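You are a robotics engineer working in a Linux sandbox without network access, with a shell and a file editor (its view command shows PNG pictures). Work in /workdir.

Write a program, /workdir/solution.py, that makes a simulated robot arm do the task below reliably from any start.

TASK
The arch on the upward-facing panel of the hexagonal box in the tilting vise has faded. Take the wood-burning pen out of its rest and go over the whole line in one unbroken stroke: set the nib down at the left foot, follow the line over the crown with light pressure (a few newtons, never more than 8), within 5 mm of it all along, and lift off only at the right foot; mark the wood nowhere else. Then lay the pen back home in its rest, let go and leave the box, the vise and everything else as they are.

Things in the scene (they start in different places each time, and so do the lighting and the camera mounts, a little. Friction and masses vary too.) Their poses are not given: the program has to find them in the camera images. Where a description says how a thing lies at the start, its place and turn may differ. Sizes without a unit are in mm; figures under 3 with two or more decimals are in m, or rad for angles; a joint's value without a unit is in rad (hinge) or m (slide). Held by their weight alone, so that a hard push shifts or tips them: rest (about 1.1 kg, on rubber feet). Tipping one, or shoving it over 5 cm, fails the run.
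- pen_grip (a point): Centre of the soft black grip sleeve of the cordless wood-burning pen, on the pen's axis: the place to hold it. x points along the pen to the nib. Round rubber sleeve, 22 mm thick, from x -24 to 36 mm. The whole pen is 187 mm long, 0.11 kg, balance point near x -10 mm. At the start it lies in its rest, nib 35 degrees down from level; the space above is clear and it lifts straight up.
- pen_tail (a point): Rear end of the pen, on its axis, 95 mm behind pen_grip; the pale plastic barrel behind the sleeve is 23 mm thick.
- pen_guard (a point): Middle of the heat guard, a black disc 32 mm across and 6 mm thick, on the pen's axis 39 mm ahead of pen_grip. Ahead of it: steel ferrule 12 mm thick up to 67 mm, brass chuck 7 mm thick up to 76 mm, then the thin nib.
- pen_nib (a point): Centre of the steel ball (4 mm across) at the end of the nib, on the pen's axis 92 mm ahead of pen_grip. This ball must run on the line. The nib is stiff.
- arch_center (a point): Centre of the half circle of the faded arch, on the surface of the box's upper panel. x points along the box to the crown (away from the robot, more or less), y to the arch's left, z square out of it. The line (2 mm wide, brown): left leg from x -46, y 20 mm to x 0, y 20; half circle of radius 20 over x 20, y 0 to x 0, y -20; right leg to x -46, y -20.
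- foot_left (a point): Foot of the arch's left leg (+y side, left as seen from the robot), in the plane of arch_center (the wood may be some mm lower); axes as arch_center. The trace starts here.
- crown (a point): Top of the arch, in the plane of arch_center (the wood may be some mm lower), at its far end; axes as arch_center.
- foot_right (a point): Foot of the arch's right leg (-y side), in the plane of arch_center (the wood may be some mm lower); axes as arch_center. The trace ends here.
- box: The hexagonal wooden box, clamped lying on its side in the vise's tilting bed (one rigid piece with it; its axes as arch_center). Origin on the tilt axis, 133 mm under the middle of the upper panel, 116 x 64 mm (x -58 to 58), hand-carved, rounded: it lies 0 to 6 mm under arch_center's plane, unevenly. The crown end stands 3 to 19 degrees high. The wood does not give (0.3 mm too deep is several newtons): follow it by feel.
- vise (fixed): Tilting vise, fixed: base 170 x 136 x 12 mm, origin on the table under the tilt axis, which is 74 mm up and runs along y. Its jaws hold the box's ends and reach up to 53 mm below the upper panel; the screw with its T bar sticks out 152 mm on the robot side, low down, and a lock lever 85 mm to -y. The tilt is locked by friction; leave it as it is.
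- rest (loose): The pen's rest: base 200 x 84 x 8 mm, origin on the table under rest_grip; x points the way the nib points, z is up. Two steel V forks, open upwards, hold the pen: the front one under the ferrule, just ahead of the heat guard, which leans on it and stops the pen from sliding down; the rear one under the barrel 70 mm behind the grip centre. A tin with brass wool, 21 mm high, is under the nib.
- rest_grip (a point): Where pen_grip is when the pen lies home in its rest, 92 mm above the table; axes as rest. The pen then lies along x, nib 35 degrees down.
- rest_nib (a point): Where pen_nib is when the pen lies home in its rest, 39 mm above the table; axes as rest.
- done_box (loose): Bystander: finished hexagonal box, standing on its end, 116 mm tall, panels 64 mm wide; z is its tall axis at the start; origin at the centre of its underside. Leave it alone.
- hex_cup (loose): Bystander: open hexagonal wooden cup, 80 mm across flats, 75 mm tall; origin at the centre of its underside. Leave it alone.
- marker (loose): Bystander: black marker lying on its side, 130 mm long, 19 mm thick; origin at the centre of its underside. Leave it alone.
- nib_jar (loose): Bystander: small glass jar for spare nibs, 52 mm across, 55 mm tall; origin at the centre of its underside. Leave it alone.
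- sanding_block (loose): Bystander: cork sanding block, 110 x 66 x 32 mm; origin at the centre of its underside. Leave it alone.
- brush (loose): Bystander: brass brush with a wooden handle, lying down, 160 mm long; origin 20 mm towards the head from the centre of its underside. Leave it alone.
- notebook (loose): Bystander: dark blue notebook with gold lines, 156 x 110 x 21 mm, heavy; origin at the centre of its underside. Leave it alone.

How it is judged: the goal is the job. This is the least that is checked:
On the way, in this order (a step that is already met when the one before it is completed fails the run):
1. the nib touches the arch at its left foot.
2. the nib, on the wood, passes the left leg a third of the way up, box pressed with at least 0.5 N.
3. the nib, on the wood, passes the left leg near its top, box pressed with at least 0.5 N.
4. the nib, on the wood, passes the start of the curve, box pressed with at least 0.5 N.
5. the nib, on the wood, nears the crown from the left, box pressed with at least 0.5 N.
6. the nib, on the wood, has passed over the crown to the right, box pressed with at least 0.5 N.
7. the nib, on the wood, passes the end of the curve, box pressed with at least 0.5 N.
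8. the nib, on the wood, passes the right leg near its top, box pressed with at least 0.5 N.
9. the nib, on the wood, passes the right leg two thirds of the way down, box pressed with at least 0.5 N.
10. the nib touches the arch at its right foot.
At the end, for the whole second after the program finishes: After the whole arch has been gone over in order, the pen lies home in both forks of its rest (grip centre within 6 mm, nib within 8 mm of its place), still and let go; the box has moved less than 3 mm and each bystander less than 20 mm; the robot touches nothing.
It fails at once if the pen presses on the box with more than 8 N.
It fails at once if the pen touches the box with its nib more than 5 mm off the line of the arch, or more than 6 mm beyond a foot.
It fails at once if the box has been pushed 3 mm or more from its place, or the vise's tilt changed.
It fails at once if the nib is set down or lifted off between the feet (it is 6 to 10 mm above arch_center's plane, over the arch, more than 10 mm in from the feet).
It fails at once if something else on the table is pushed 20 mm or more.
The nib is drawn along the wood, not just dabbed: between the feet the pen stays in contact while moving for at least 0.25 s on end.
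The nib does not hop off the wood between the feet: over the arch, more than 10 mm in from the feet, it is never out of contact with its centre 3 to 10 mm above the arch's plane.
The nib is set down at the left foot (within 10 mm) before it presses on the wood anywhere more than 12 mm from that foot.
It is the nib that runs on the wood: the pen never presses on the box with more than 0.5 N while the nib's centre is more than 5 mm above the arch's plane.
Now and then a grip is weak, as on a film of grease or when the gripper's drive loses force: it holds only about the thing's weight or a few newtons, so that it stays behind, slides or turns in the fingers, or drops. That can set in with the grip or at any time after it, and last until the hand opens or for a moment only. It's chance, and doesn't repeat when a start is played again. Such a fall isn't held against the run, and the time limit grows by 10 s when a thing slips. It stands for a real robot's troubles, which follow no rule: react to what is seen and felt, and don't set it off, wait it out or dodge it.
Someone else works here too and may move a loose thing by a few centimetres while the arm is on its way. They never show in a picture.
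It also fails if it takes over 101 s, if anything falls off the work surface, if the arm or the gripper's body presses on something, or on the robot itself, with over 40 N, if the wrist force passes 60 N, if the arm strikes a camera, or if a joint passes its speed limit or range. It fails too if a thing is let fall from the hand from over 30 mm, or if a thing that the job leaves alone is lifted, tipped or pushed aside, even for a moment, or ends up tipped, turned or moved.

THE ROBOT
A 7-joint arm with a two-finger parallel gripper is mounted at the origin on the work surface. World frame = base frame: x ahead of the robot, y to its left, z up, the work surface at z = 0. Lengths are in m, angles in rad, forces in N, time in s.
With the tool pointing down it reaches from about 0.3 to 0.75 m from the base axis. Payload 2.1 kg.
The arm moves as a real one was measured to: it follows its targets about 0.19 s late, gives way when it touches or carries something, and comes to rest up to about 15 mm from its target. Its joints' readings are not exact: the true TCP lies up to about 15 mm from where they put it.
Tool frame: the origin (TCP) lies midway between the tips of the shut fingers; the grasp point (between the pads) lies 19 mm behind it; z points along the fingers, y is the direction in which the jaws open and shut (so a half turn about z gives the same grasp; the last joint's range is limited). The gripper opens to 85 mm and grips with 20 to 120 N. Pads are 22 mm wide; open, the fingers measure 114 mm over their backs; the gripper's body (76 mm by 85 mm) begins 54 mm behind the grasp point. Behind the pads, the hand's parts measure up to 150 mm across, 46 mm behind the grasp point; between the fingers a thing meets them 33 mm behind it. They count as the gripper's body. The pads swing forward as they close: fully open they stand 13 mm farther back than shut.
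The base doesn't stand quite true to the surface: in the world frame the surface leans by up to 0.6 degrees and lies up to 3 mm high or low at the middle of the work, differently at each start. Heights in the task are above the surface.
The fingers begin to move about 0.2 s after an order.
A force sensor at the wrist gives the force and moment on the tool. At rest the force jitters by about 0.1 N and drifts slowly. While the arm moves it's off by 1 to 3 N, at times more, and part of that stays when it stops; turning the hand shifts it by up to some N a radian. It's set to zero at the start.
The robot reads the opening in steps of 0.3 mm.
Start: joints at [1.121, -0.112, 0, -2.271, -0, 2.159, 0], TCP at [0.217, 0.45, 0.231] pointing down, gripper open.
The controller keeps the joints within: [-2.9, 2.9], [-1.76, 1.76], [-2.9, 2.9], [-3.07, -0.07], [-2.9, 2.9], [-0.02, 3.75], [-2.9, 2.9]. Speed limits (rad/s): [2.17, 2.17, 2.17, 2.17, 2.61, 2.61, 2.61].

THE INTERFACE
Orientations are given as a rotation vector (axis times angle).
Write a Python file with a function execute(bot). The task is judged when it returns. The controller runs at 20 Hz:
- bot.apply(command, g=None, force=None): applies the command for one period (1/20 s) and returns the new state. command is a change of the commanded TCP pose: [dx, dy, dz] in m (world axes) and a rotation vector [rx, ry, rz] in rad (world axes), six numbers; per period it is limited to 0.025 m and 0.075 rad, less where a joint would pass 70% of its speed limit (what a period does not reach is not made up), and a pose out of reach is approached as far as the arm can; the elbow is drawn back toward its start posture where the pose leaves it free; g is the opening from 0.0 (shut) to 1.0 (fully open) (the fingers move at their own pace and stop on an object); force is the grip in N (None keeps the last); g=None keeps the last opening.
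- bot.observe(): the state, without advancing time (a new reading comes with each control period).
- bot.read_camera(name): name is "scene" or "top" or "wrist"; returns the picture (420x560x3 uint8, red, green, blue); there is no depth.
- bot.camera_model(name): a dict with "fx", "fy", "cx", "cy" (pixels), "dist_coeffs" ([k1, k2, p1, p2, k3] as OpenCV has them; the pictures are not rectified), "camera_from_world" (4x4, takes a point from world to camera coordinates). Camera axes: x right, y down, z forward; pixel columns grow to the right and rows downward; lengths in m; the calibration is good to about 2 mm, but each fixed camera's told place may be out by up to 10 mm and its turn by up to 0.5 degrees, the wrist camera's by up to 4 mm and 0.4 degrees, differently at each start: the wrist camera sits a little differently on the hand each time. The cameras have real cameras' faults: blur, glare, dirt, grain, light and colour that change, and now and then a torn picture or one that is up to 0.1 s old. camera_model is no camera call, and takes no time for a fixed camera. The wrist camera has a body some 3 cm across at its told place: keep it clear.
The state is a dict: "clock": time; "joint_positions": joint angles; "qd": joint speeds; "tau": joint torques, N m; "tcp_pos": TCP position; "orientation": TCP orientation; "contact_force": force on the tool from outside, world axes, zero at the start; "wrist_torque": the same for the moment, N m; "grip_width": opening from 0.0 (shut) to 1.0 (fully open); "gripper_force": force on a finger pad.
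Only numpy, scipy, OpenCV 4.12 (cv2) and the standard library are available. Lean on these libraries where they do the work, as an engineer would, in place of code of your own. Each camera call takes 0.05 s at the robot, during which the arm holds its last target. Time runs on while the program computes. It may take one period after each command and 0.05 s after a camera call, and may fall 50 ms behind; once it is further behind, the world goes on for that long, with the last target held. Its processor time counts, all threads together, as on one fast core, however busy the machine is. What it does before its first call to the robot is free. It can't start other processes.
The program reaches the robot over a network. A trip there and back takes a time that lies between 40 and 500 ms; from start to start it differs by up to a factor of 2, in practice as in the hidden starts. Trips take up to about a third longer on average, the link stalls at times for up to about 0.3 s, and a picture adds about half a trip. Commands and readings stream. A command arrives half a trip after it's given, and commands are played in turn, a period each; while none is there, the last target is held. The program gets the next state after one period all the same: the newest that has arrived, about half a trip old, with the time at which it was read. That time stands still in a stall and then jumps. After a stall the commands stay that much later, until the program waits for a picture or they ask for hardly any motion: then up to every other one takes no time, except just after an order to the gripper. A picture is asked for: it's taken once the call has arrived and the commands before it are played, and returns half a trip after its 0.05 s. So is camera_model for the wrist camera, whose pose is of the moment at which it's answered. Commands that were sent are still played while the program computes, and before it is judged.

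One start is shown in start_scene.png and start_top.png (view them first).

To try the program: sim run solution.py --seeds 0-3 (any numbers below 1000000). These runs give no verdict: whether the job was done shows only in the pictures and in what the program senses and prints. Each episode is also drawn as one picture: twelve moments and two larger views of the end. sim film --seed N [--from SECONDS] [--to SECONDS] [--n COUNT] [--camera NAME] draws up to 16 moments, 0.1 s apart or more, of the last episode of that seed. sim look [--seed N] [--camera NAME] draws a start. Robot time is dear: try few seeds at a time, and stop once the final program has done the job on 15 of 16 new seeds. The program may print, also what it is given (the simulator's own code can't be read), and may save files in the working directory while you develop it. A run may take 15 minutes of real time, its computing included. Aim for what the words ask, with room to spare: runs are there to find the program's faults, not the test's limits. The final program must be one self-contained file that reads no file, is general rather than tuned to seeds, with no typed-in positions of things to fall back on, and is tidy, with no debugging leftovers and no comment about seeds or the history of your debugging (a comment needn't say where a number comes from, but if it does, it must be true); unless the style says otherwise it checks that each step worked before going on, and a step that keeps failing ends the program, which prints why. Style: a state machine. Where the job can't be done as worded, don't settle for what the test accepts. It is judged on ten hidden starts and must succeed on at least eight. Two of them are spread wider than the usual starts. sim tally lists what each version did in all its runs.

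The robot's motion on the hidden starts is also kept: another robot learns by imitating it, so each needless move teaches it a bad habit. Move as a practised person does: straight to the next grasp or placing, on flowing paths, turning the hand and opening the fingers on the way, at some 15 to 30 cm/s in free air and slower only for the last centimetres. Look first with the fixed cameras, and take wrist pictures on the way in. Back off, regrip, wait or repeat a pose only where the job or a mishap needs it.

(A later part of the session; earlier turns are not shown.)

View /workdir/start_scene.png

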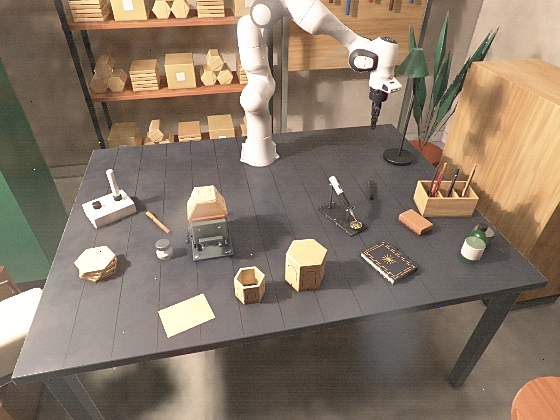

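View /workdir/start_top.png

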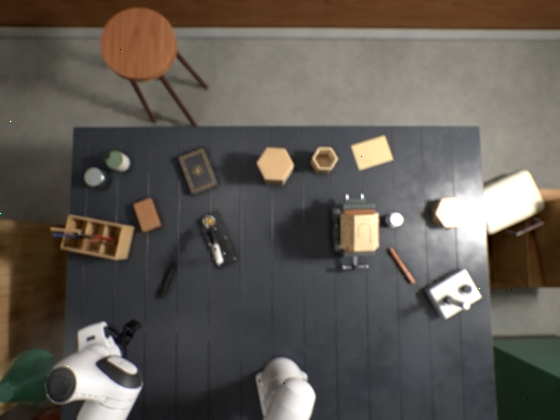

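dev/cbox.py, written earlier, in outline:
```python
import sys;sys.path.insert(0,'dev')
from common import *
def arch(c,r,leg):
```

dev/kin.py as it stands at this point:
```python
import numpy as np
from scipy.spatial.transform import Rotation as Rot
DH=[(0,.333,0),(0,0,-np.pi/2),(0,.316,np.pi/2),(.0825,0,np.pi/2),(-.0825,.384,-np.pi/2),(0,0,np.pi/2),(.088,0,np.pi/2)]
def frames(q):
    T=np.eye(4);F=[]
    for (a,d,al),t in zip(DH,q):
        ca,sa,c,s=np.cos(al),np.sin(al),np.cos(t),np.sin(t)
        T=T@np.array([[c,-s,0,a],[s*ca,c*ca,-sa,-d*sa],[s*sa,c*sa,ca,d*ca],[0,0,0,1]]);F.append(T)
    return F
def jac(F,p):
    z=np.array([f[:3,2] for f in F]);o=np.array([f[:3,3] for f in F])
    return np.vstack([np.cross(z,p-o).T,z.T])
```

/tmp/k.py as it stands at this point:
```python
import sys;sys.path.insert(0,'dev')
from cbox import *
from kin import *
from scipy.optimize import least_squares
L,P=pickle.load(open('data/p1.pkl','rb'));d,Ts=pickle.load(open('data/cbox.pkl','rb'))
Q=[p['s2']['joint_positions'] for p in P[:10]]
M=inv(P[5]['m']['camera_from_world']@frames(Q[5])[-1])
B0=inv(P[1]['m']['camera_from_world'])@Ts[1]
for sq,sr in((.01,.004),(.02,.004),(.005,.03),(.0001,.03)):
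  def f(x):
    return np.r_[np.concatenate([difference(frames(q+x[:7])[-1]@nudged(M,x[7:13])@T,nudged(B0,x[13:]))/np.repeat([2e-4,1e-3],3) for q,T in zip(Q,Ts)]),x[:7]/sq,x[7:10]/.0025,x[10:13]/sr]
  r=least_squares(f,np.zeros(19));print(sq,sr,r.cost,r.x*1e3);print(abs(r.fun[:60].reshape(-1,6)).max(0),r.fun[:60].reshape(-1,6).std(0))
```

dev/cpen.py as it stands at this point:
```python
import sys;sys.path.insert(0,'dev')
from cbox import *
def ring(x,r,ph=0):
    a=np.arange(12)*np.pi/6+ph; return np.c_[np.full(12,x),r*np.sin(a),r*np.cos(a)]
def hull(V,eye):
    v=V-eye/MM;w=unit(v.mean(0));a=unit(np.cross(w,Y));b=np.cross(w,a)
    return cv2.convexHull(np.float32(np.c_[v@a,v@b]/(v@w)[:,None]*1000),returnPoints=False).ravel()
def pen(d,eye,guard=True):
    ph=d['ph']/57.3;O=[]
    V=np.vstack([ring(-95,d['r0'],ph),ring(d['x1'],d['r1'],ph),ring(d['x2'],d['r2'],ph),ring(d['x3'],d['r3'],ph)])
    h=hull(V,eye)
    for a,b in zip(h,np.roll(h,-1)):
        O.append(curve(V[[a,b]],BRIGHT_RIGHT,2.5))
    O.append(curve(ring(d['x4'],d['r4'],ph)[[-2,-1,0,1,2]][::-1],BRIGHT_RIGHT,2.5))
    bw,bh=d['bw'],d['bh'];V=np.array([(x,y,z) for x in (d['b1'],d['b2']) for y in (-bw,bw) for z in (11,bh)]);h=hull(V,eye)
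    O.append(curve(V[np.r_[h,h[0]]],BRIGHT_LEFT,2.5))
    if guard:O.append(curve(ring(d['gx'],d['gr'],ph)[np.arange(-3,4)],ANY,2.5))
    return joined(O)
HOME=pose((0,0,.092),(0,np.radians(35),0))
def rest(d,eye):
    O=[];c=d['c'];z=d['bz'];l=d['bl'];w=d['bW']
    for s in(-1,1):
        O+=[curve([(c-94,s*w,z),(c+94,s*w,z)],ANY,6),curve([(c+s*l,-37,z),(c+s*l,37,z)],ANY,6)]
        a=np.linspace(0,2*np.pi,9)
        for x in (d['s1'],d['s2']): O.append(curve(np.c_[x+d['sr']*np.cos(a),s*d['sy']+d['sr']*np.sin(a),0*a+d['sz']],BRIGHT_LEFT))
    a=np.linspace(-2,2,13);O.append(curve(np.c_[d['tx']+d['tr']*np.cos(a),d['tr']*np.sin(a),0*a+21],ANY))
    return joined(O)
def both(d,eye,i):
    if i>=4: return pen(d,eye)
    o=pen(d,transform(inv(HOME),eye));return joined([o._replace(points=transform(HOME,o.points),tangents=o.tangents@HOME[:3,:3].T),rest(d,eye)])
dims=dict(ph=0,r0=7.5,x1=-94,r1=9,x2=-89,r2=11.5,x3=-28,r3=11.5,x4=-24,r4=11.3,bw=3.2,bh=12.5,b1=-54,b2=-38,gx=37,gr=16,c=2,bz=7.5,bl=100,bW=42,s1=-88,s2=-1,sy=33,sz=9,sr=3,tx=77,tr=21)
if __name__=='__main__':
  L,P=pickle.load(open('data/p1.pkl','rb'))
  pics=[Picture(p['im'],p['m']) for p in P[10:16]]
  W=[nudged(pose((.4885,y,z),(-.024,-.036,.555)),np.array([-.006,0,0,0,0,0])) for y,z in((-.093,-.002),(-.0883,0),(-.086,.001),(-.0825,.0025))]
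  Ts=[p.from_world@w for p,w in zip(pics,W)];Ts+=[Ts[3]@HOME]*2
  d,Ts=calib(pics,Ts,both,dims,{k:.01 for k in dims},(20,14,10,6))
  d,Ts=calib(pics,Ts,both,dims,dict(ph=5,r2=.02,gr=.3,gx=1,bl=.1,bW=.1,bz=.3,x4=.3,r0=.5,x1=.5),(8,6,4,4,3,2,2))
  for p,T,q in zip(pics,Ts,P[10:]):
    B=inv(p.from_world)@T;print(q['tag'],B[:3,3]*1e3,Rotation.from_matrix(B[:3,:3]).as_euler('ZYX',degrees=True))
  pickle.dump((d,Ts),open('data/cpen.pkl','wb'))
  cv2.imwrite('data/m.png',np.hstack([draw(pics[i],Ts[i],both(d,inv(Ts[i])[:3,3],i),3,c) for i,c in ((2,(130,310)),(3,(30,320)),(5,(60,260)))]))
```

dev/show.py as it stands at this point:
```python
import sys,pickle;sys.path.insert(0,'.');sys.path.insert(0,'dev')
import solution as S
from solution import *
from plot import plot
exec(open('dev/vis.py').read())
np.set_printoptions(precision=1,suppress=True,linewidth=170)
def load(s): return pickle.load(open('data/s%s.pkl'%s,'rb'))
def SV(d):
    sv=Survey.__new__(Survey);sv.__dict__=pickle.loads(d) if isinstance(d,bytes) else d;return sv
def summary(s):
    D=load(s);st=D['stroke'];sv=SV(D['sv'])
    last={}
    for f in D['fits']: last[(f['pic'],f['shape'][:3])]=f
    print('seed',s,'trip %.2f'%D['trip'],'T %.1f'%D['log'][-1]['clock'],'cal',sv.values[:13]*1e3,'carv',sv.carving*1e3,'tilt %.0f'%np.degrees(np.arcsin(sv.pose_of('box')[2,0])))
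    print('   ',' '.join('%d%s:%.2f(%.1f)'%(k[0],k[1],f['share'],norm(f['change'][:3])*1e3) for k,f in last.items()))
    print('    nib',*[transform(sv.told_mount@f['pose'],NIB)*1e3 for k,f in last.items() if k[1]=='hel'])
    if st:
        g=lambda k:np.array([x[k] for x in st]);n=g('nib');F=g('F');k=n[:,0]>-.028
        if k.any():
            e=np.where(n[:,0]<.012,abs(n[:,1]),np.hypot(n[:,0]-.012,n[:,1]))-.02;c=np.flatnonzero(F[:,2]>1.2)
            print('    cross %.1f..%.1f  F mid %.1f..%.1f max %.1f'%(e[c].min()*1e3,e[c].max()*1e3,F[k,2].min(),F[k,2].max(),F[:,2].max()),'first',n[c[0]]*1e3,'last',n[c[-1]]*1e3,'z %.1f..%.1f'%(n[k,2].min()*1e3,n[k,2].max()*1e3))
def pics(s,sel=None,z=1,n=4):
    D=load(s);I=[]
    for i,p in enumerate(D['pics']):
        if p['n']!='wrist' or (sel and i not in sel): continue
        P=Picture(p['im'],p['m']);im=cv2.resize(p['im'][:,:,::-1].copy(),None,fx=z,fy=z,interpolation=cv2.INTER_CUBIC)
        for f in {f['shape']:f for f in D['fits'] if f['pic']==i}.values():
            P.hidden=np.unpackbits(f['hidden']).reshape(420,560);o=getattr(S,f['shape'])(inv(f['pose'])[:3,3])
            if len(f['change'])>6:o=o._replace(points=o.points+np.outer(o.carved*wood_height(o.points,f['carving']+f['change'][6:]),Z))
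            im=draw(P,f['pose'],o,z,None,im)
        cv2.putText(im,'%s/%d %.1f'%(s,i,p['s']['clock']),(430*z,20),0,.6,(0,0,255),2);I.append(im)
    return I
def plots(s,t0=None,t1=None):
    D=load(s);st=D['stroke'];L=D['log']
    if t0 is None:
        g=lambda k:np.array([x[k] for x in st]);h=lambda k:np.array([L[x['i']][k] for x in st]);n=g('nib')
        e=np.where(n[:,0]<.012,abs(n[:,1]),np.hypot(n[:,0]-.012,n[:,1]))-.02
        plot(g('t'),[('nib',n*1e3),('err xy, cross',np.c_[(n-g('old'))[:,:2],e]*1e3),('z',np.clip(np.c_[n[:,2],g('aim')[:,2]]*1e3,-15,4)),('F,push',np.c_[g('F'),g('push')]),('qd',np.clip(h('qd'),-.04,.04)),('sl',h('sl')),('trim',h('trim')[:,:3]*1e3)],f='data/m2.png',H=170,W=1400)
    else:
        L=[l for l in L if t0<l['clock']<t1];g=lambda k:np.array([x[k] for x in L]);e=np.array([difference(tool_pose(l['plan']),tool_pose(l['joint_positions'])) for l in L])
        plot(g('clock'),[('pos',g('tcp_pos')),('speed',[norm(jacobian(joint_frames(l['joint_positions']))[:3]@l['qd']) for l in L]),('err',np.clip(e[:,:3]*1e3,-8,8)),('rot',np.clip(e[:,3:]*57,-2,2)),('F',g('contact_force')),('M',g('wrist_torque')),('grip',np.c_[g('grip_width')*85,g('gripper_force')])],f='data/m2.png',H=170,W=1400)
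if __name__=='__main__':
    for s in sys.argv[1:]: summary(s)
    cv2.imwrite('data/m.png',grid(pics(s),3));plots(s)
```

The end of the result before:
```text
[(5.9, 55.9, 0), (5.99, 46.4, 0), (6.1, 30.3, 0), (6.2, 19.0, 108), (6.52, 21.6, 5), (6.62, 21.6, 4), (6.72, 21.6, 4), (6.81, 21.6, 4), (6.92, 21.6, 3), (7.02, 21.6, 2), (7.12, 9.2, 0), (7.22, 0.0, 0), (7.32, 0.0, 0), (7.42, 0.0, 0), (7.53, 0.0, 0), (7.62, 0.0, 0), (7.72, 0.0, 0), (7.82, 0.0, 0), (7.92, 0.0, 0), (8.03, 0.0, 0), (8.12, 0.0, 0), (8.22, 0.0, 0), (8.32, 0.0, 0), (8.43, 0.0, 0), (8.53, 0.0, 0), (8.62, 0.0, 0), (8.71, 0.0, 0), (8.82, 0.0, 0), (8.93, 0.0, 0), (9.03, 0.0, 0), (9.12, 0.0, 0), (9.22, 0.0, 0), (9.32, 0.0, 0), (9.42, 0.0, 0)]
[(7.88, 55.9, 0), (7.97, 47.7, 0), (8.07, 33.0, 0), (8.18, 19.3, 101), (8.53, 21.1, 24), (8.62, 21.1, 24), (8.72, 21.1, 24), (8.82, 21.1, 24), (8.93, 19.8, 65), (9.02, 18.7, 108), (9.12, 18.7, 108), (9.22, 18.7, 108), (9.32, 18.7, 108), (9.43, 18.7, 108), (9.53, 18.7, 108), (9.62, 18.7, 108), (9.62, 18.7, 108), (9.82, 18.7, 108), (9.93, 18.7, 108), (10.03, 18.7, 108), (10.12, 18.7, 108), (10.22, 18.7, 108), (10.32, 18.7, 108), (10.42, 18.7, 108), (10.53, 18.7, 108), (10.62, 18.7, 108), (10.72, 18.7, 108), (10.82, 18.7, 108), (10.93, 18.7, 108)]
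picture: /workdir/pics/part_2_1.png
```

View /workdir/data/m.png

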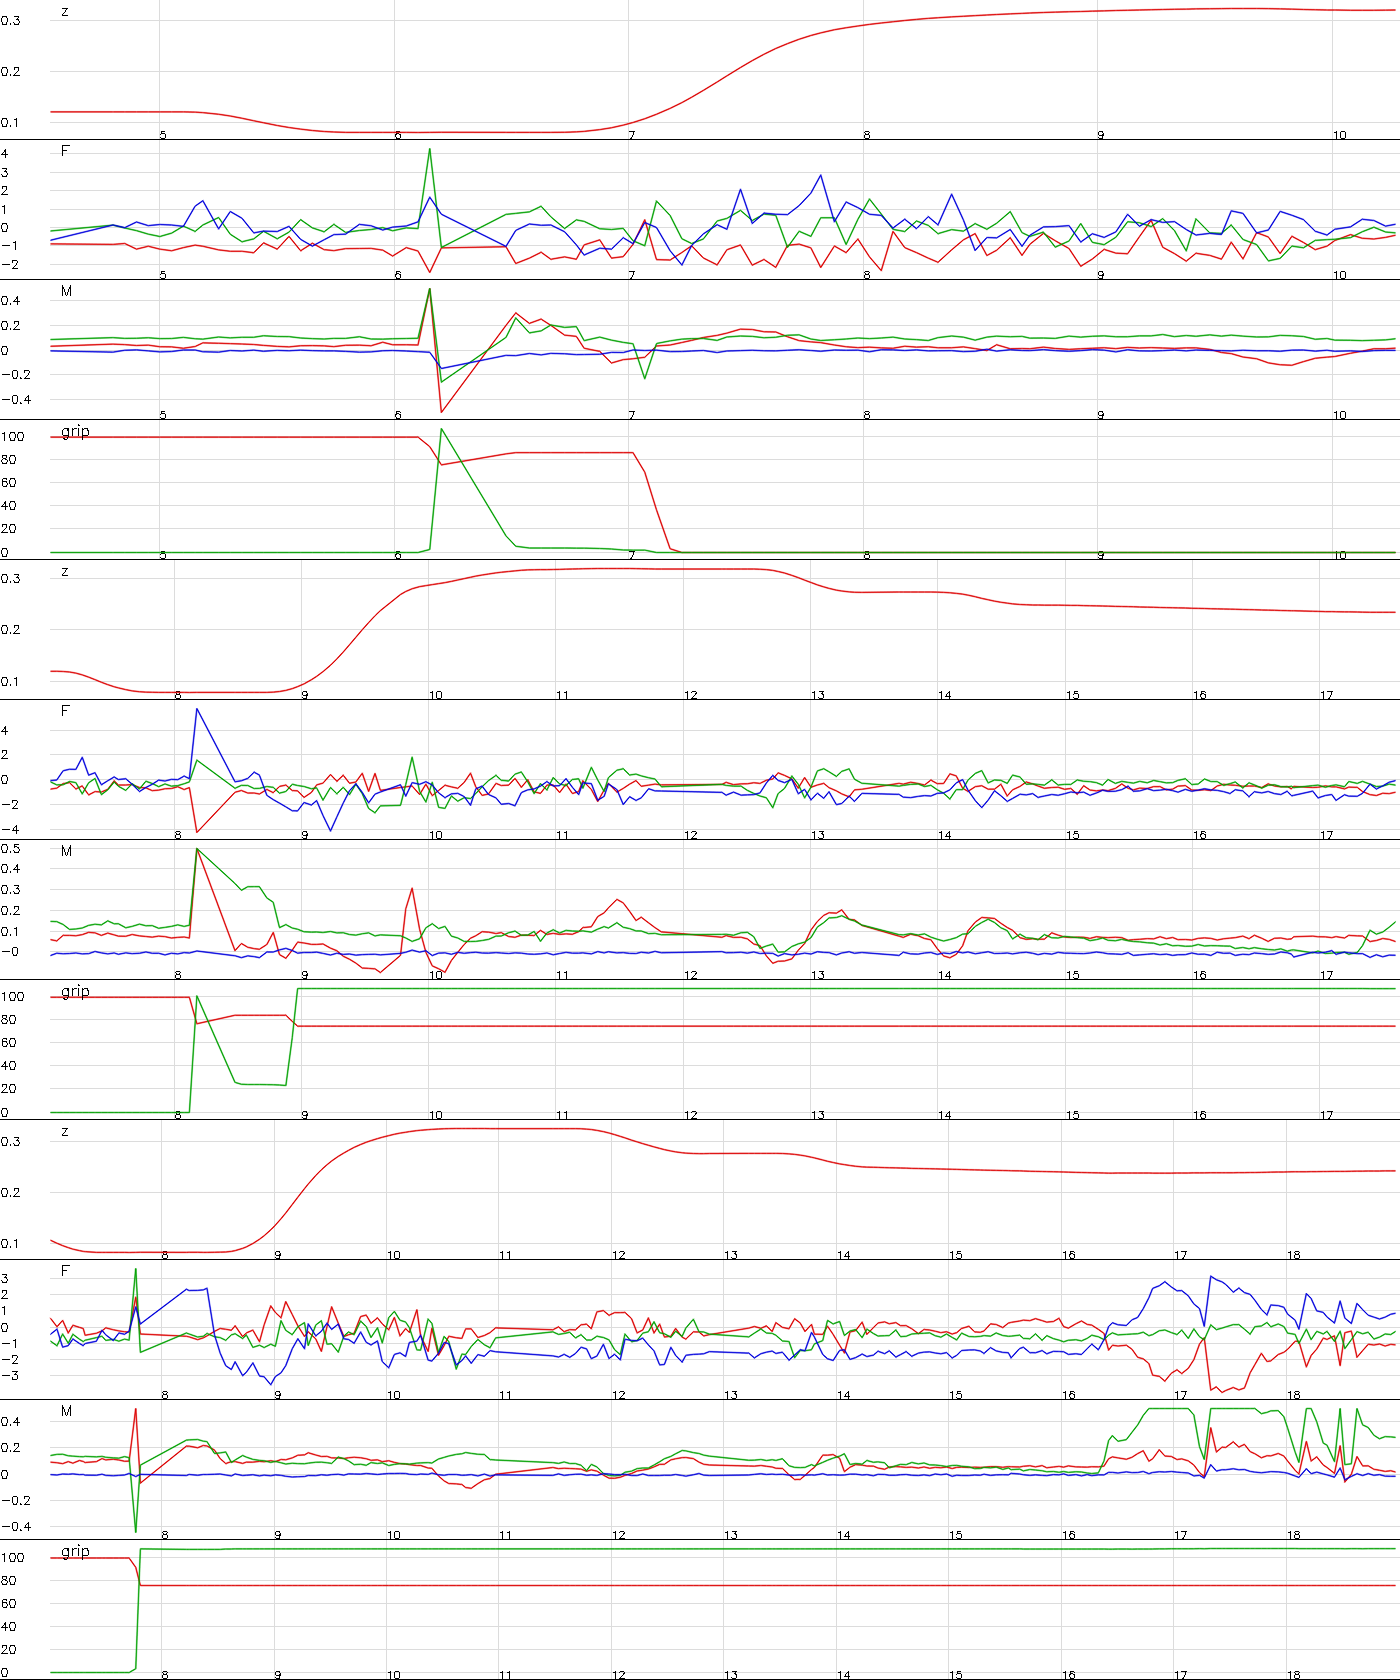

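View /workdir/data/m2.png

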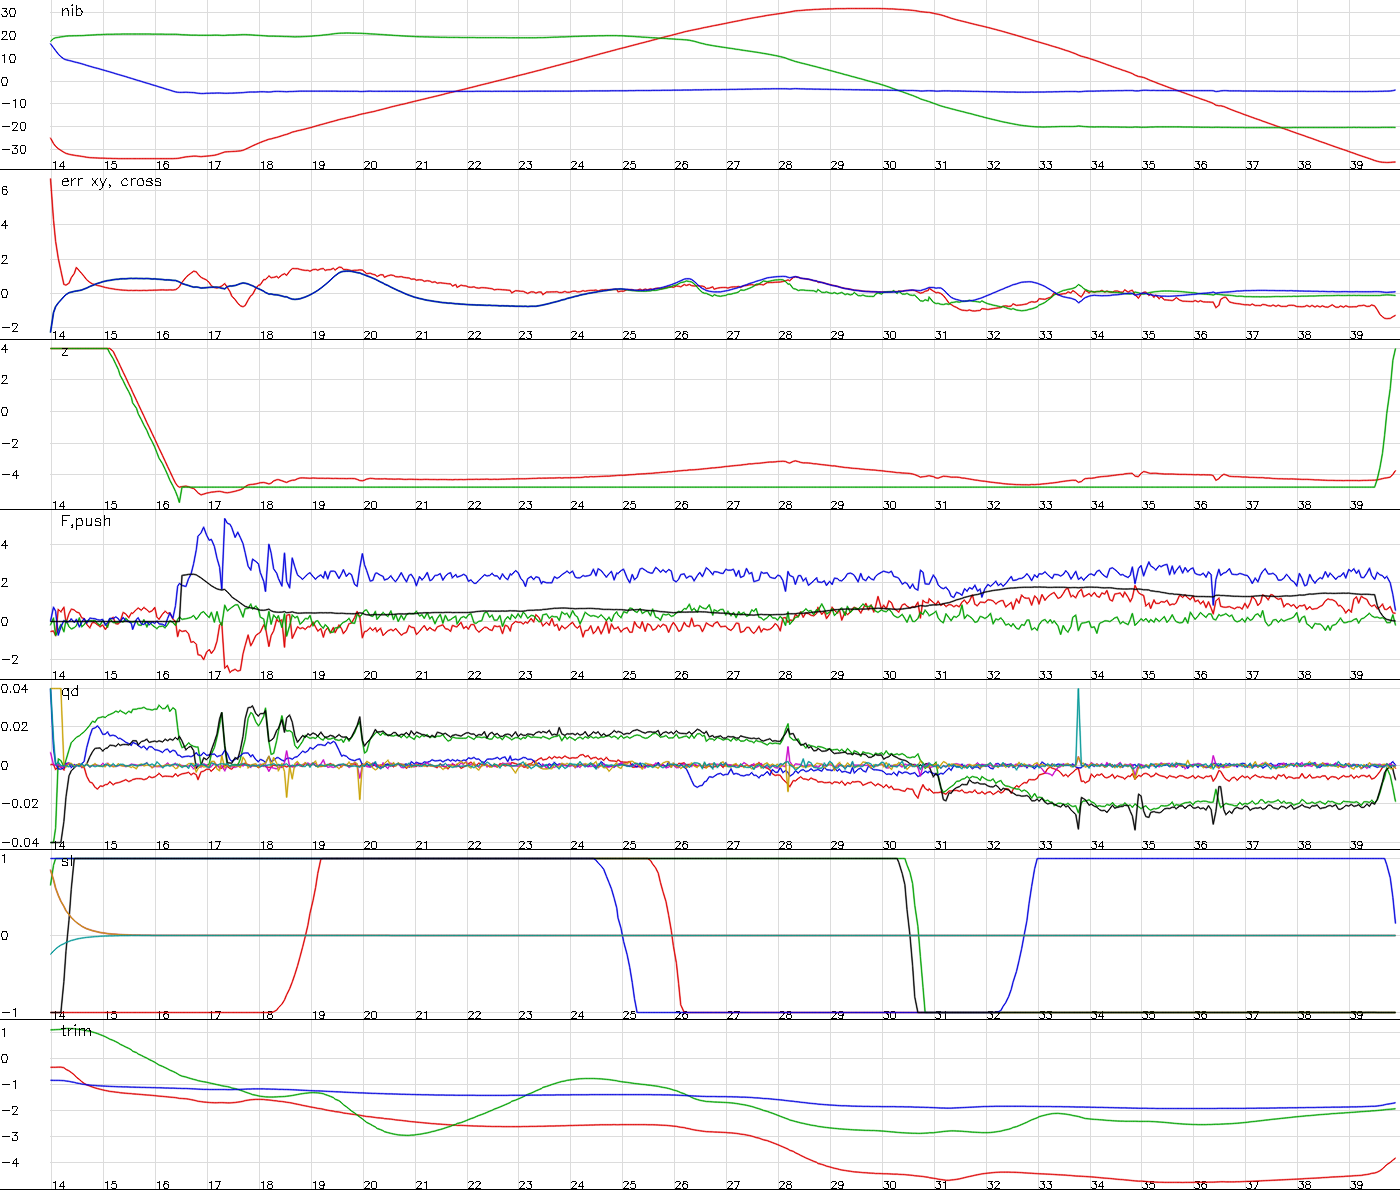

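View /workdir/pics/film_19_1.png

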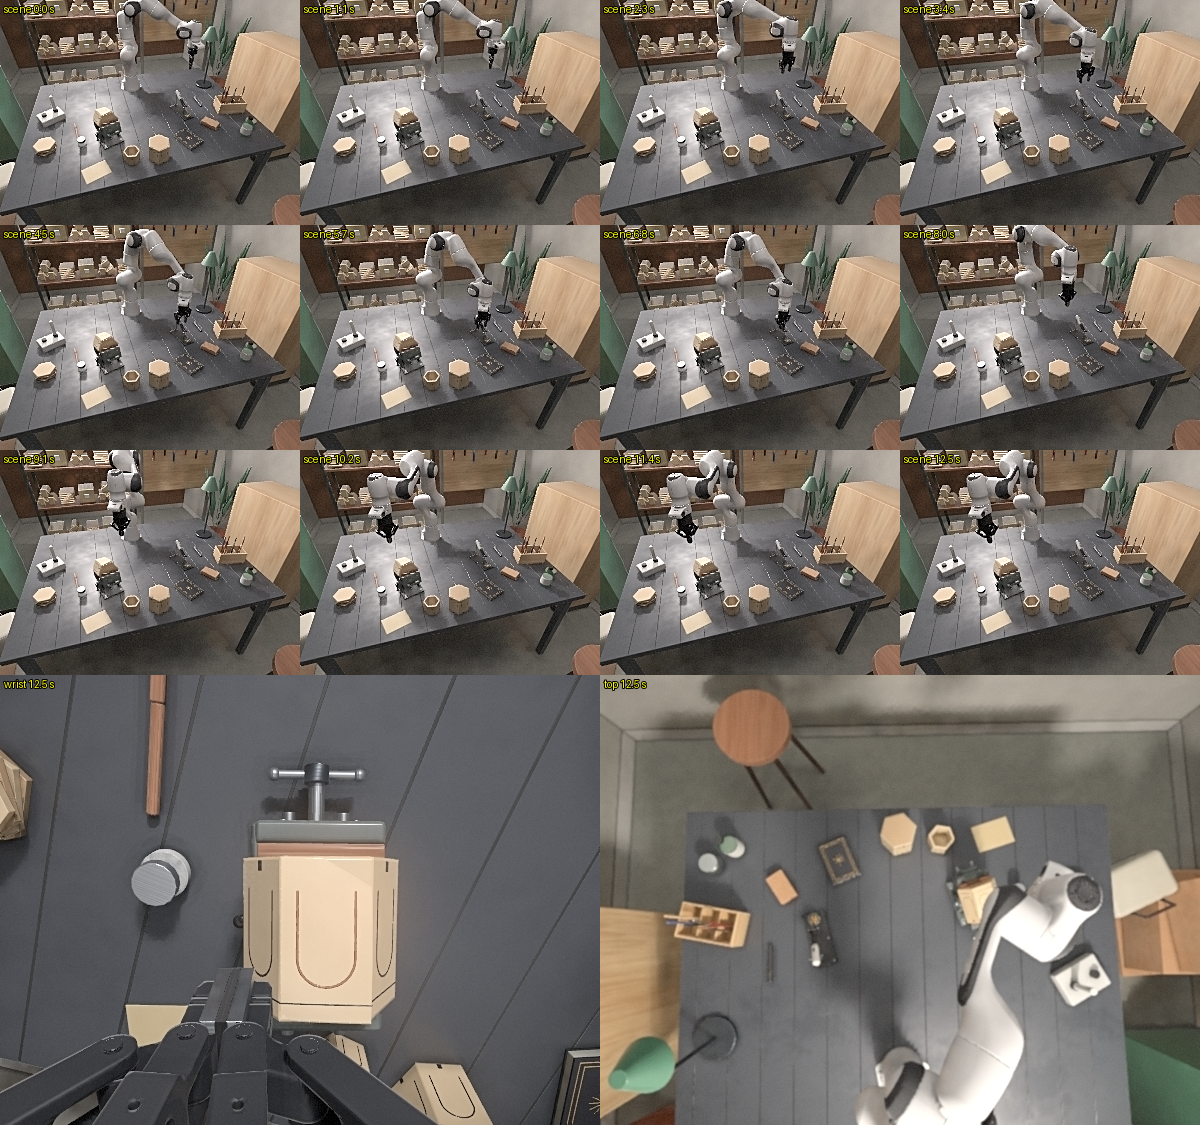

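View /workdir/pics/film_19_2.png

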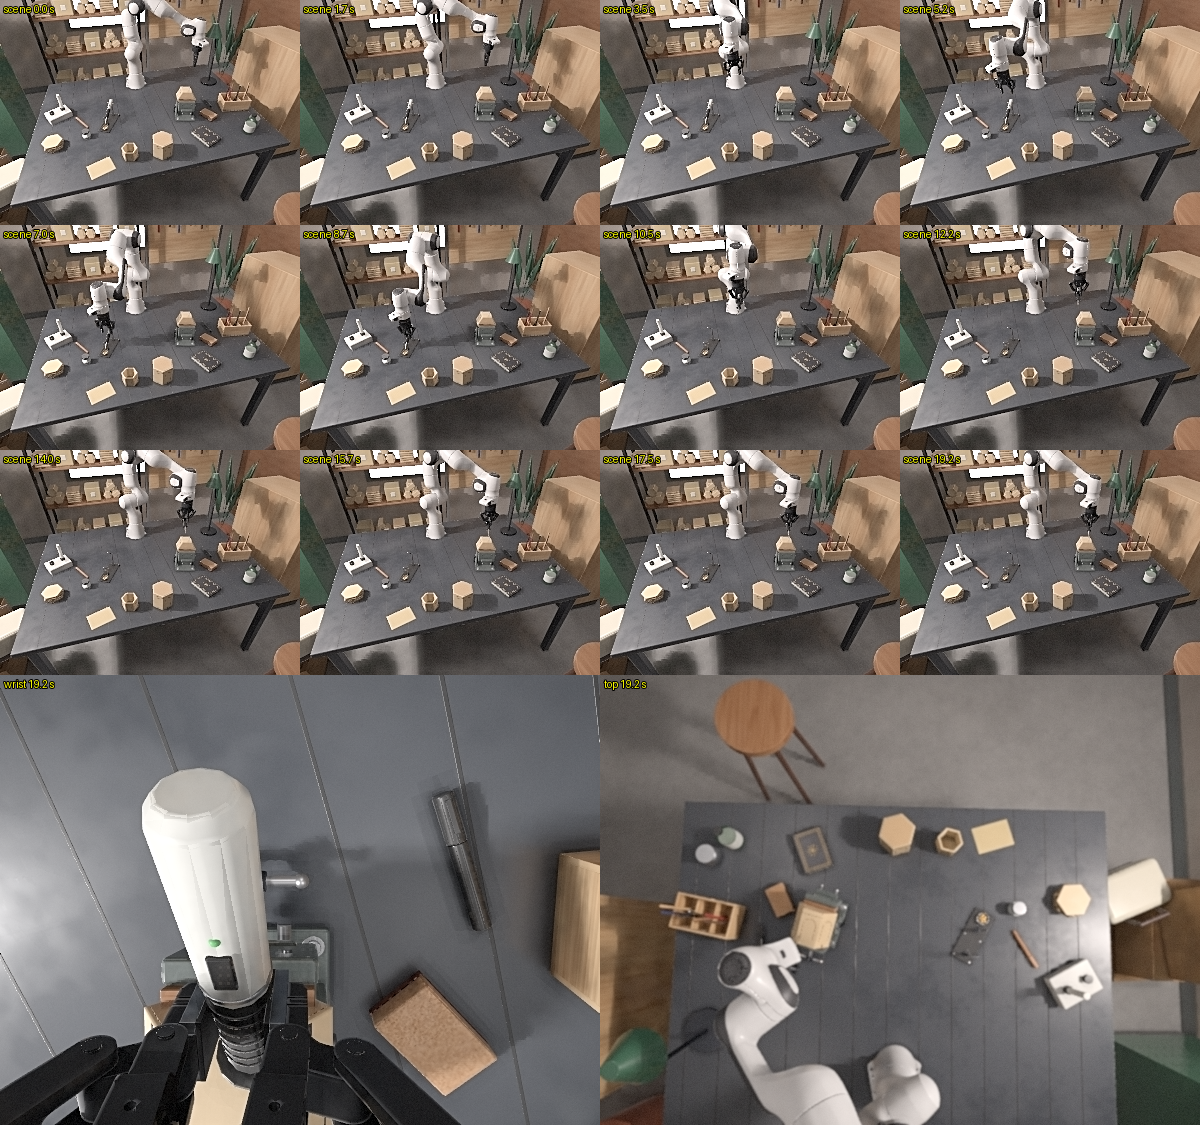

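```bash
cd /workdir; python3 -c "
import sys;sys.path.insert(0,'dev')
from show import *
for s in (2,3):
    D=load(s);sv=SV(D['sv']);print(sv.values[13:19]*1e3,sv.values[19:25]*1e3)
    for f in D['fits']:
        if f['shape'][:3]=='hel': T=sv.mount()@f['pose'];print(f['pic'],T[:3,3]*1e3,np.degrees(np.arcsin(T[1:3,0])))
        else: print(f['pic'],f['shape'],round(f['share'],2),f['change']*1e3)
for x in load(2)['stroke'][-14::2]: print(x['t'],x['nib']*1e3,x['aim']*1e3,x['F'])
cv2.imwrite('data/m.png',np.hstack([pics(3,(5,),3)[0][:,240:1320],pics(2,(6,),3)[0][:,270:1080]]))
"
```

View /workdir/data/m.png

```text
[ -3.6  11.5  -5.    5.1  -1.2 -10.2] [-0.3 -1.8  5.3  5.9  4.   2.1]
2 laden_rest_shape 0.95 [  3.1  -2.9  -3.3 -17.3 -10.2   3.8   0.    0.    0.    0.    0.    0. ]
2 laden_rest_shape 0.94 [ -0.    0.   -3.2 -17.2  -9.9  -0.4   0.    0.    0.    0.    0.    0. ]
3 laden_rest_shape 0.85 [0.4 3.8 1.1 1.9 0.7 6.4 0.  0.  0.  0.  0.  0. ]
4 [  4.6   0.8 -12.1] [ 0.2 35.5]
4 [  4.6   0.9 -12.1] [ 0.2 35.5]
4 rest_shape 0.83 [-0.2 -0.5 -0.1 -0.3 -0.1 -0.8  0.   0.   0.   0.   0.   0. ]
5 [  4.7   0.9 -10.9] [ 0.2 31.4]
5 [  4.7   0.9 -11. ] [ 0.2 31.4]
5 box_shape 0.99 [ -1.1  -1.7   6.7  15.1 -50.   15.7  -0.4   0.3   0.7  -0.2   1.4   0. ]
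5 box_shape 0.99 [ 2.1  0.   8.5 11.  -0.3  0.1 -0.4  0.4  0.7 -0.2  1.4 -0. ]
6 [  4.8   0.9 -10.9] [ 0.1 31.3]
6 [  4.8   0.9 -10.9] [ 0.1 31.3]
6 box_shape 0.93 [-0.1 -0.3  0.1 -0.7  1.  -2.5 -0.1  0.  -0.  -0.   0.  -0. ]
[-14.3   8.2  -2.    1.8  -4.6 -11.7] [ 0.7  3.6  0.3 -1.3  3.6 -1.8]
2 laden_rest_shape 0.91 [  2.2  -1.    2.  -11.5 -36.1 -19.    0.    0.    0.    0.    0.    0. ]
2 laden_rest_shape 0.91 [ -0.2   0.    2.2 -10.9 -35.   -0.5   0.    0.    0.    0.    0.    0. ]
3 laden_rest_shape 0.85 [-0.6  1.7  1.1  0.5  1.   2.4  0.   0.   0.   0.   0.   0. ]
4 [  5.6  -0.7 -12.2] [ 0.2 35.7]
4 [  5.5  -0.7 -12.2] [ 0.2 35.7]
4 rest_shape 0.76 [ 0.6 -0.6 -0.3 -0.1 -0.5 -1.4  0.   0.   0.   0.   0.   0. ]
5 [  5.4  -0.7 -12.3] [ 0.2 35.9]
5 [  5.4  -0.7 -12.3] [ 0.3 35.9]
5 box_shape 0.93 [  1.4  -0.7   1.5 -42.4  61.7  21.8   0.5   0.5   0.1  -0.8   1.3   0.2]
5 box_shape 0.93 [  1.2  -0.8   1.6 -36.3 -40.3 -67.2   0.5   0.4   0.1  -0.8   1.3   0.2]
5 box_shape 0.93 [  1.3  -0.7   1.6 -34.6 -41.9  19.8   0.5   0.4   0.1  -0.8   1.3   0.2]
5 box_shape 0.93 [ 0.2 -0.   0.9 -4.8 -0.4 -0.3  0.5  0.5  0.1 -0.8  1.3  0.2]
6 [  5.7  -0.7 -12.2] [ 0.1 35.7]
6 [  5.7  -0.7 -12.2] [ 0.1 35.6]
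6 box_shape 0.91 [-0.5  1.2  0.2  0.6  0.6 -1.3 -0.1  0.2  0.  -0.1  0.  -0. ]
7 [  5.6  -0.7 -12.2] [ 0.2 35.7]
7 [  5.6  -0.7 -12.2] [ 0.2 35.7]
7 rest_shape 0.79 [ 0.4 -0.3 -0.2 -0.7 -0.9 -0.4 -0.  -0.   0.   0.  -0.  -0. ]
8 laden_rest_shape 0.86 [ 0.  -0.3 -0.   0.2 -0.4  0.   0.   0.  -0.  -0.   0.   0. ]
16.9417 [-33.9  19.9  -4.1] [-34.   20.   -7.3] [ 0.1 -0.2 -0.1]
17.0417 [-33.9  20.   -4.7] [-34.  20.  -8.] [ 0.2 -0.3 -0.5]
17.125 [-33.9  20.   -5.1] [-34.   20.   -8.8] [-0.  -0.2 -0.8]
17.225 [-33.9  20.1  -5.5] [-34.   20.   -9.5] [-0.   0.1 -0.4]
17.3333 [-33.9  20.1  -6. ] [-34.   20.  -10.3] [-0.3  0.  -0.2]
17.4417 [-33.8  20.3  -6.2] [-34.  20. -11.] [-0.4 -0.5  0.2]
17.5417 [-33.8  20.6  -6.3] [-34.   20.  -11.8] [-0.2 -0.2  0.7]
```

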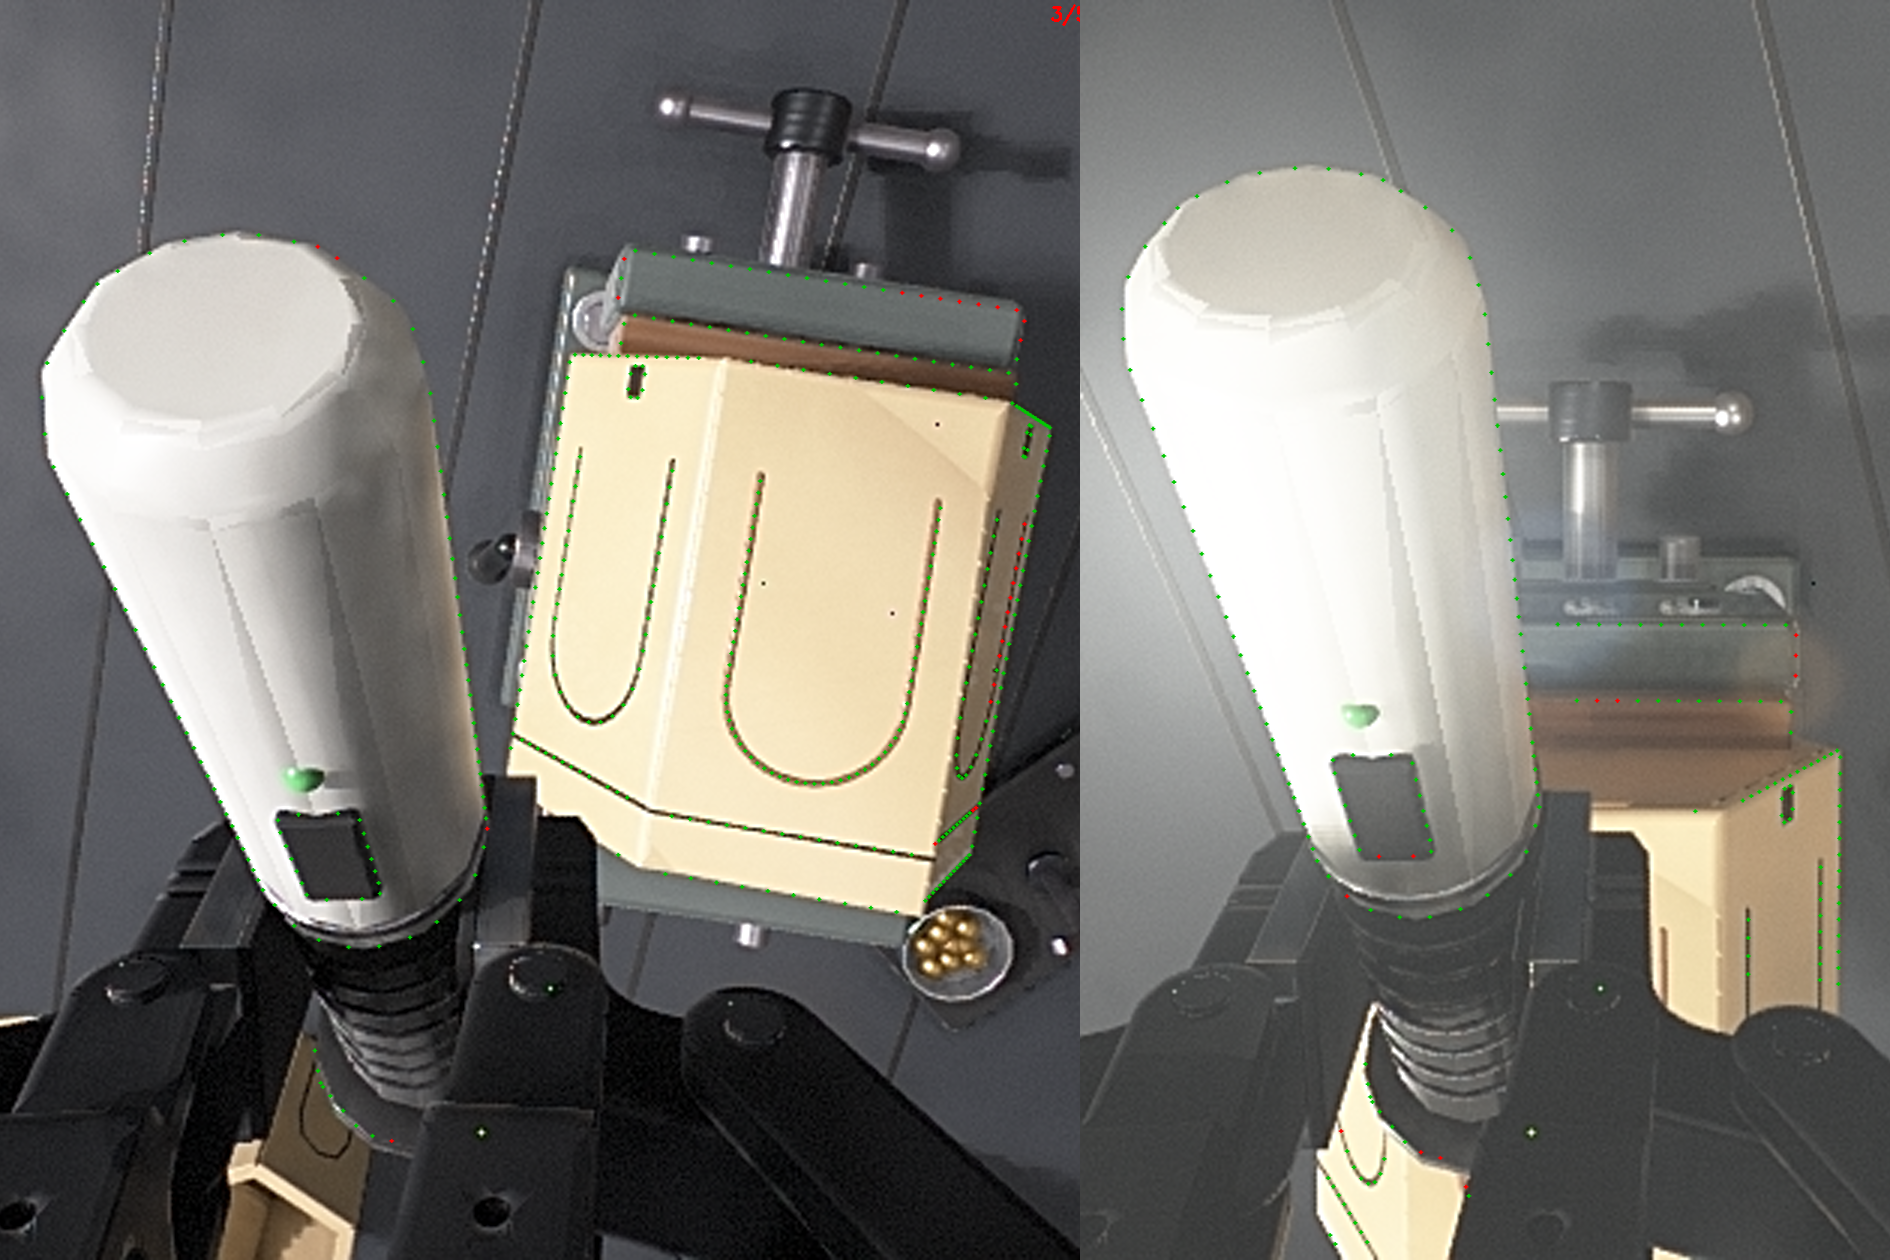

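```bash
cd /workdir; cat > /tmp/k.py <<'E'
import sys;sys.path.insert(0,'dev')
from cbox import *
from kin import *
from scipy.optimize import least_squares
L,P=pickle.load(open('data/p1.pkl','rb'));d,Ts=pickle.load(open('data/cbox.pkl','rb'));Ts+=pickle.load(open('data/cpen.pkl','rb'))[1][:4]
Q=[p['s2']['joint_positions'] for p in P[:14]]
M=inv(P[5]['m']['camera_from_world']@frames(Q[5])[-1])
B0=[inv(P[i]['m']['camera_from_world'])@Ts[i] for i in (1,12)]
def sc(T,s): T=T.copy();T[:3,3]*=1+s;return T
for ss in (1e-5,.05):
  def f(x):
    return np.r_[np.concatenate([difference(frames(q+x[:7])[-1]@nudged(M,x[7:13])@sc(T,x[25+i//10]),nudged(B0[i//10],x[13+i//10*6:]))/np.repeat([2e-4,3e-3],3) for i,(q,T) in enumerate(zip(Q,Ts))]),x[:7]/.02,x[7:10]/.005,x[10:13]/.005,x[25:]/ss]
  r=least_squares(f,np.zeros(27));print(r.cost,r.x[:13]*1e3,r.x[25:]*100,np.sqrt(np.diag(inv(r.jac.T@r.jac)))[[9,25,26]]*[1e3,100,100]);print(r.fun[:84].reshape(-1,6).std(0))
E
python3 /tmp/k.py
cat > dev/cpen2.py <<'E'
import sys;sys.path.insert(0,'dev')
from cpen import *
pics=[];Ts=[];kind=[]
L,P=pickle.load(open('data/p1.pkl','rb'));d0,T0=pickle.load(open('data/cpen.pkl','rb'))
for p,T in zip(P[10:14],T0): pics.append(Picture(p['im'],p['m']));Ts.append(T);kind.append('lad')
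for s in sys.argv[1:]:
    D=pickle.load(open('data/s%s.pkl'%s,'rb'))
    for f in {(f['pic'],f['shape']):f for f in D['fits']}.values():
        if f['share']>.7 and f['shape'][:3] in('lad','res','hel'):
            p=D['pics'][f['pic']];q=Picture(p['im'],p['m']);q.hidden=np.unpackbits(f['hidden']).reshape(420,560);pics.append(q);Ts.append(f['pose']);kind.append(f['shape'][:3])
def fixed(V,h,kind,n):
    return joined([curve(V[[a,b]],kind,norm(V[a]-V[b])/(n if norm(V[a]-V[b])<25 else 25)) for a,b in zip(h,np.roll(h,-1)) if norm(V[a]-V[b])>1.7])
def pen2(d,eye,held):
    V=np.vstack([ring(-95,d['r0']),ring(d['x2'],d['r2']),ring(d['x3'],d['r3'])]);O=[fixed(V,hull(V,eye),ANY if held else BRIGHT_RIGHT,2)]
    bw,bh=d['bw'],d['bh'];V=np.array([(x,y,z) for x in (d['b1'],d['b2']) for y in (-bw,bw) for z in (11,bh)]);O.append(fixed(V,hull(V,eye),BRIGHT_LEFT,3))
    g=ring(d['gx'],d['gr']);O+=[curve(g[[k,k+1]],ANY,2.7) for k in (range(-2,0) if held else range(-3,3))]
    return joined(O)
def b2(d,eye,i):
    if kind[i]=='res': return rest(d,eye)
    if kind[i]=='hel': return pen2(d,eye,1)
    H=pose((0,0,.092+d['dz']*MM),(0,np.radians(35+d['dp']),0))
    o=pen2(d,transform(inv(HOME),eye),0);return joined([o._replace(points=transform(H,o.points),tangents=o.tangents@H[:3,:3].T),rest(d,eye)])
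for k in('ph','x1','r1','x4','r4'):d0.pop(k)
d0.update(dz=0,dp=0)
for sg in (dict(r2=.02,dz=.01,dp=.01),dict(dz=.01,dp=.01),dict(dz=2,dp=1)):
    d,T=calib(pics,Ts,b2,d0,dict(bl=.1,bW=.1,bz=.3,gr=.1,**sg),(4,3,2,2))
    print([ (transform(a,(.092,0,0))-transform(b,(.092,0,0))).round(4)*1e3 for a,b,k in zip(T,Ts,kind) if k=='hel'][::2])
E
python3 dev/cpen2.py 1 2 3
```

```text
33.097397552075456 [-0.   -1.44  6.57 -5.75 32.79 -8.03 -2.9  -3.19 -1.11  4.66 -0.19  4.74  1.69] [ 0. -0.] [0.76 0.   0.  ]
[1.12 0.88 1.05 0.44 0.97 0.27]
17.202855749141662 [ 0.   -3.3   8.1  -0.63 34.14 -6.81 -1.33  4.71 -1.69  1.02  1.1   4.73  1.13] [1.4  0.19] [1.1  0.27 0.27]
[0.71 0.52 0.43 0.38 0.94 0.28]
med 0.20821014046669994 r0=9.19(0.12) x2=-91.68(0.12) r2=11.55(0.02) x3=-24.30(0.21) r3=11.77(0.04) bw=3.22(0.06) bh=12.11(0.21) b1=-53.71(0.19) b2=-38.19(0.44) gx=42.09(0.47) gr=16.26(0.08) c=6.37(0.32) bz=6.73(0.24) bl=100.00(0.09) bW=41.13(0.05) s1=-84.69(0.29) s2=1.98(0.40) sy=32.59(0.11) sz=5.36(0.86) sr=3.16(0.04) tx=79.72(0.39) tr=22.47(0.09) dz=0.00(0.01) dp=0.00(0.01)
[array([-0.1,  0.1,  0.4]), array([-0. ,  0.1,  0.4]), array([-0. , -0. ,  0.5]), array([0. , 0.5, 0.2])]
med 0.19911703467368758 r0=9.29(0.12) x2=-91.41(0.12) r2=11.86(0.05) x3=-23.71(0.23) r3=11.90(0.04) bw=3.25(0.06) bh=12.33(0.22) b1=-52.82(0.23) b2=-37.64(0.47) gx=42.19(0.47) gr=16.25(0.08) c=4.90(0.37) bz=6.99(0.24) bl=100.04(0.09) bW=41.29(0.06) s1=-86.18(0.36) s2=0.75(0.42) sy=32.72(0.11) sz=6.24(0.89) sr=3.17(0.04) tx=78.83(0.41) tr=22.53(0.09) dz=0.00(0.01) dp=-0.00(0.01)
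[array([0.1, 1. , 1.1]), array([0.1, 1.1, 0.9]), array([0.1, 0.9, 1.2]), array([0.2, 1.5, 0.9])]
med 0.20066152513025975 r0=9.26(0.12) x2=-91.40(0.12) r2=11.85(0.06) x3=-23.80(0.24) r3=11.89(0.04) bw=3.25(0.06) bh=12.31(0.23) b1=-52.87(0.24) b2=-37.68(0.47) gx=41.94(0.51) gr=16.23(0.08) c=4.89(0.45) bz=7.08(0.28) bl=100.06(0.09) bW=41.30(0.06) s1=-86.19(0.42) s2=0.77(0.47) sy=32.73(0.11) sz=6.36(0.93) sr=3.17(0.04) tx=78.95(0.48) tr=22.54(0.09) dz=0.41(0.53) dp=-0.05(0.27)
[array([0.1, 1.1, 0.9]), array([0.2, 1.1, 0.8]), array([0.2, 1. , 1.1]), array([0.2, 1.5, 0.8])]
```

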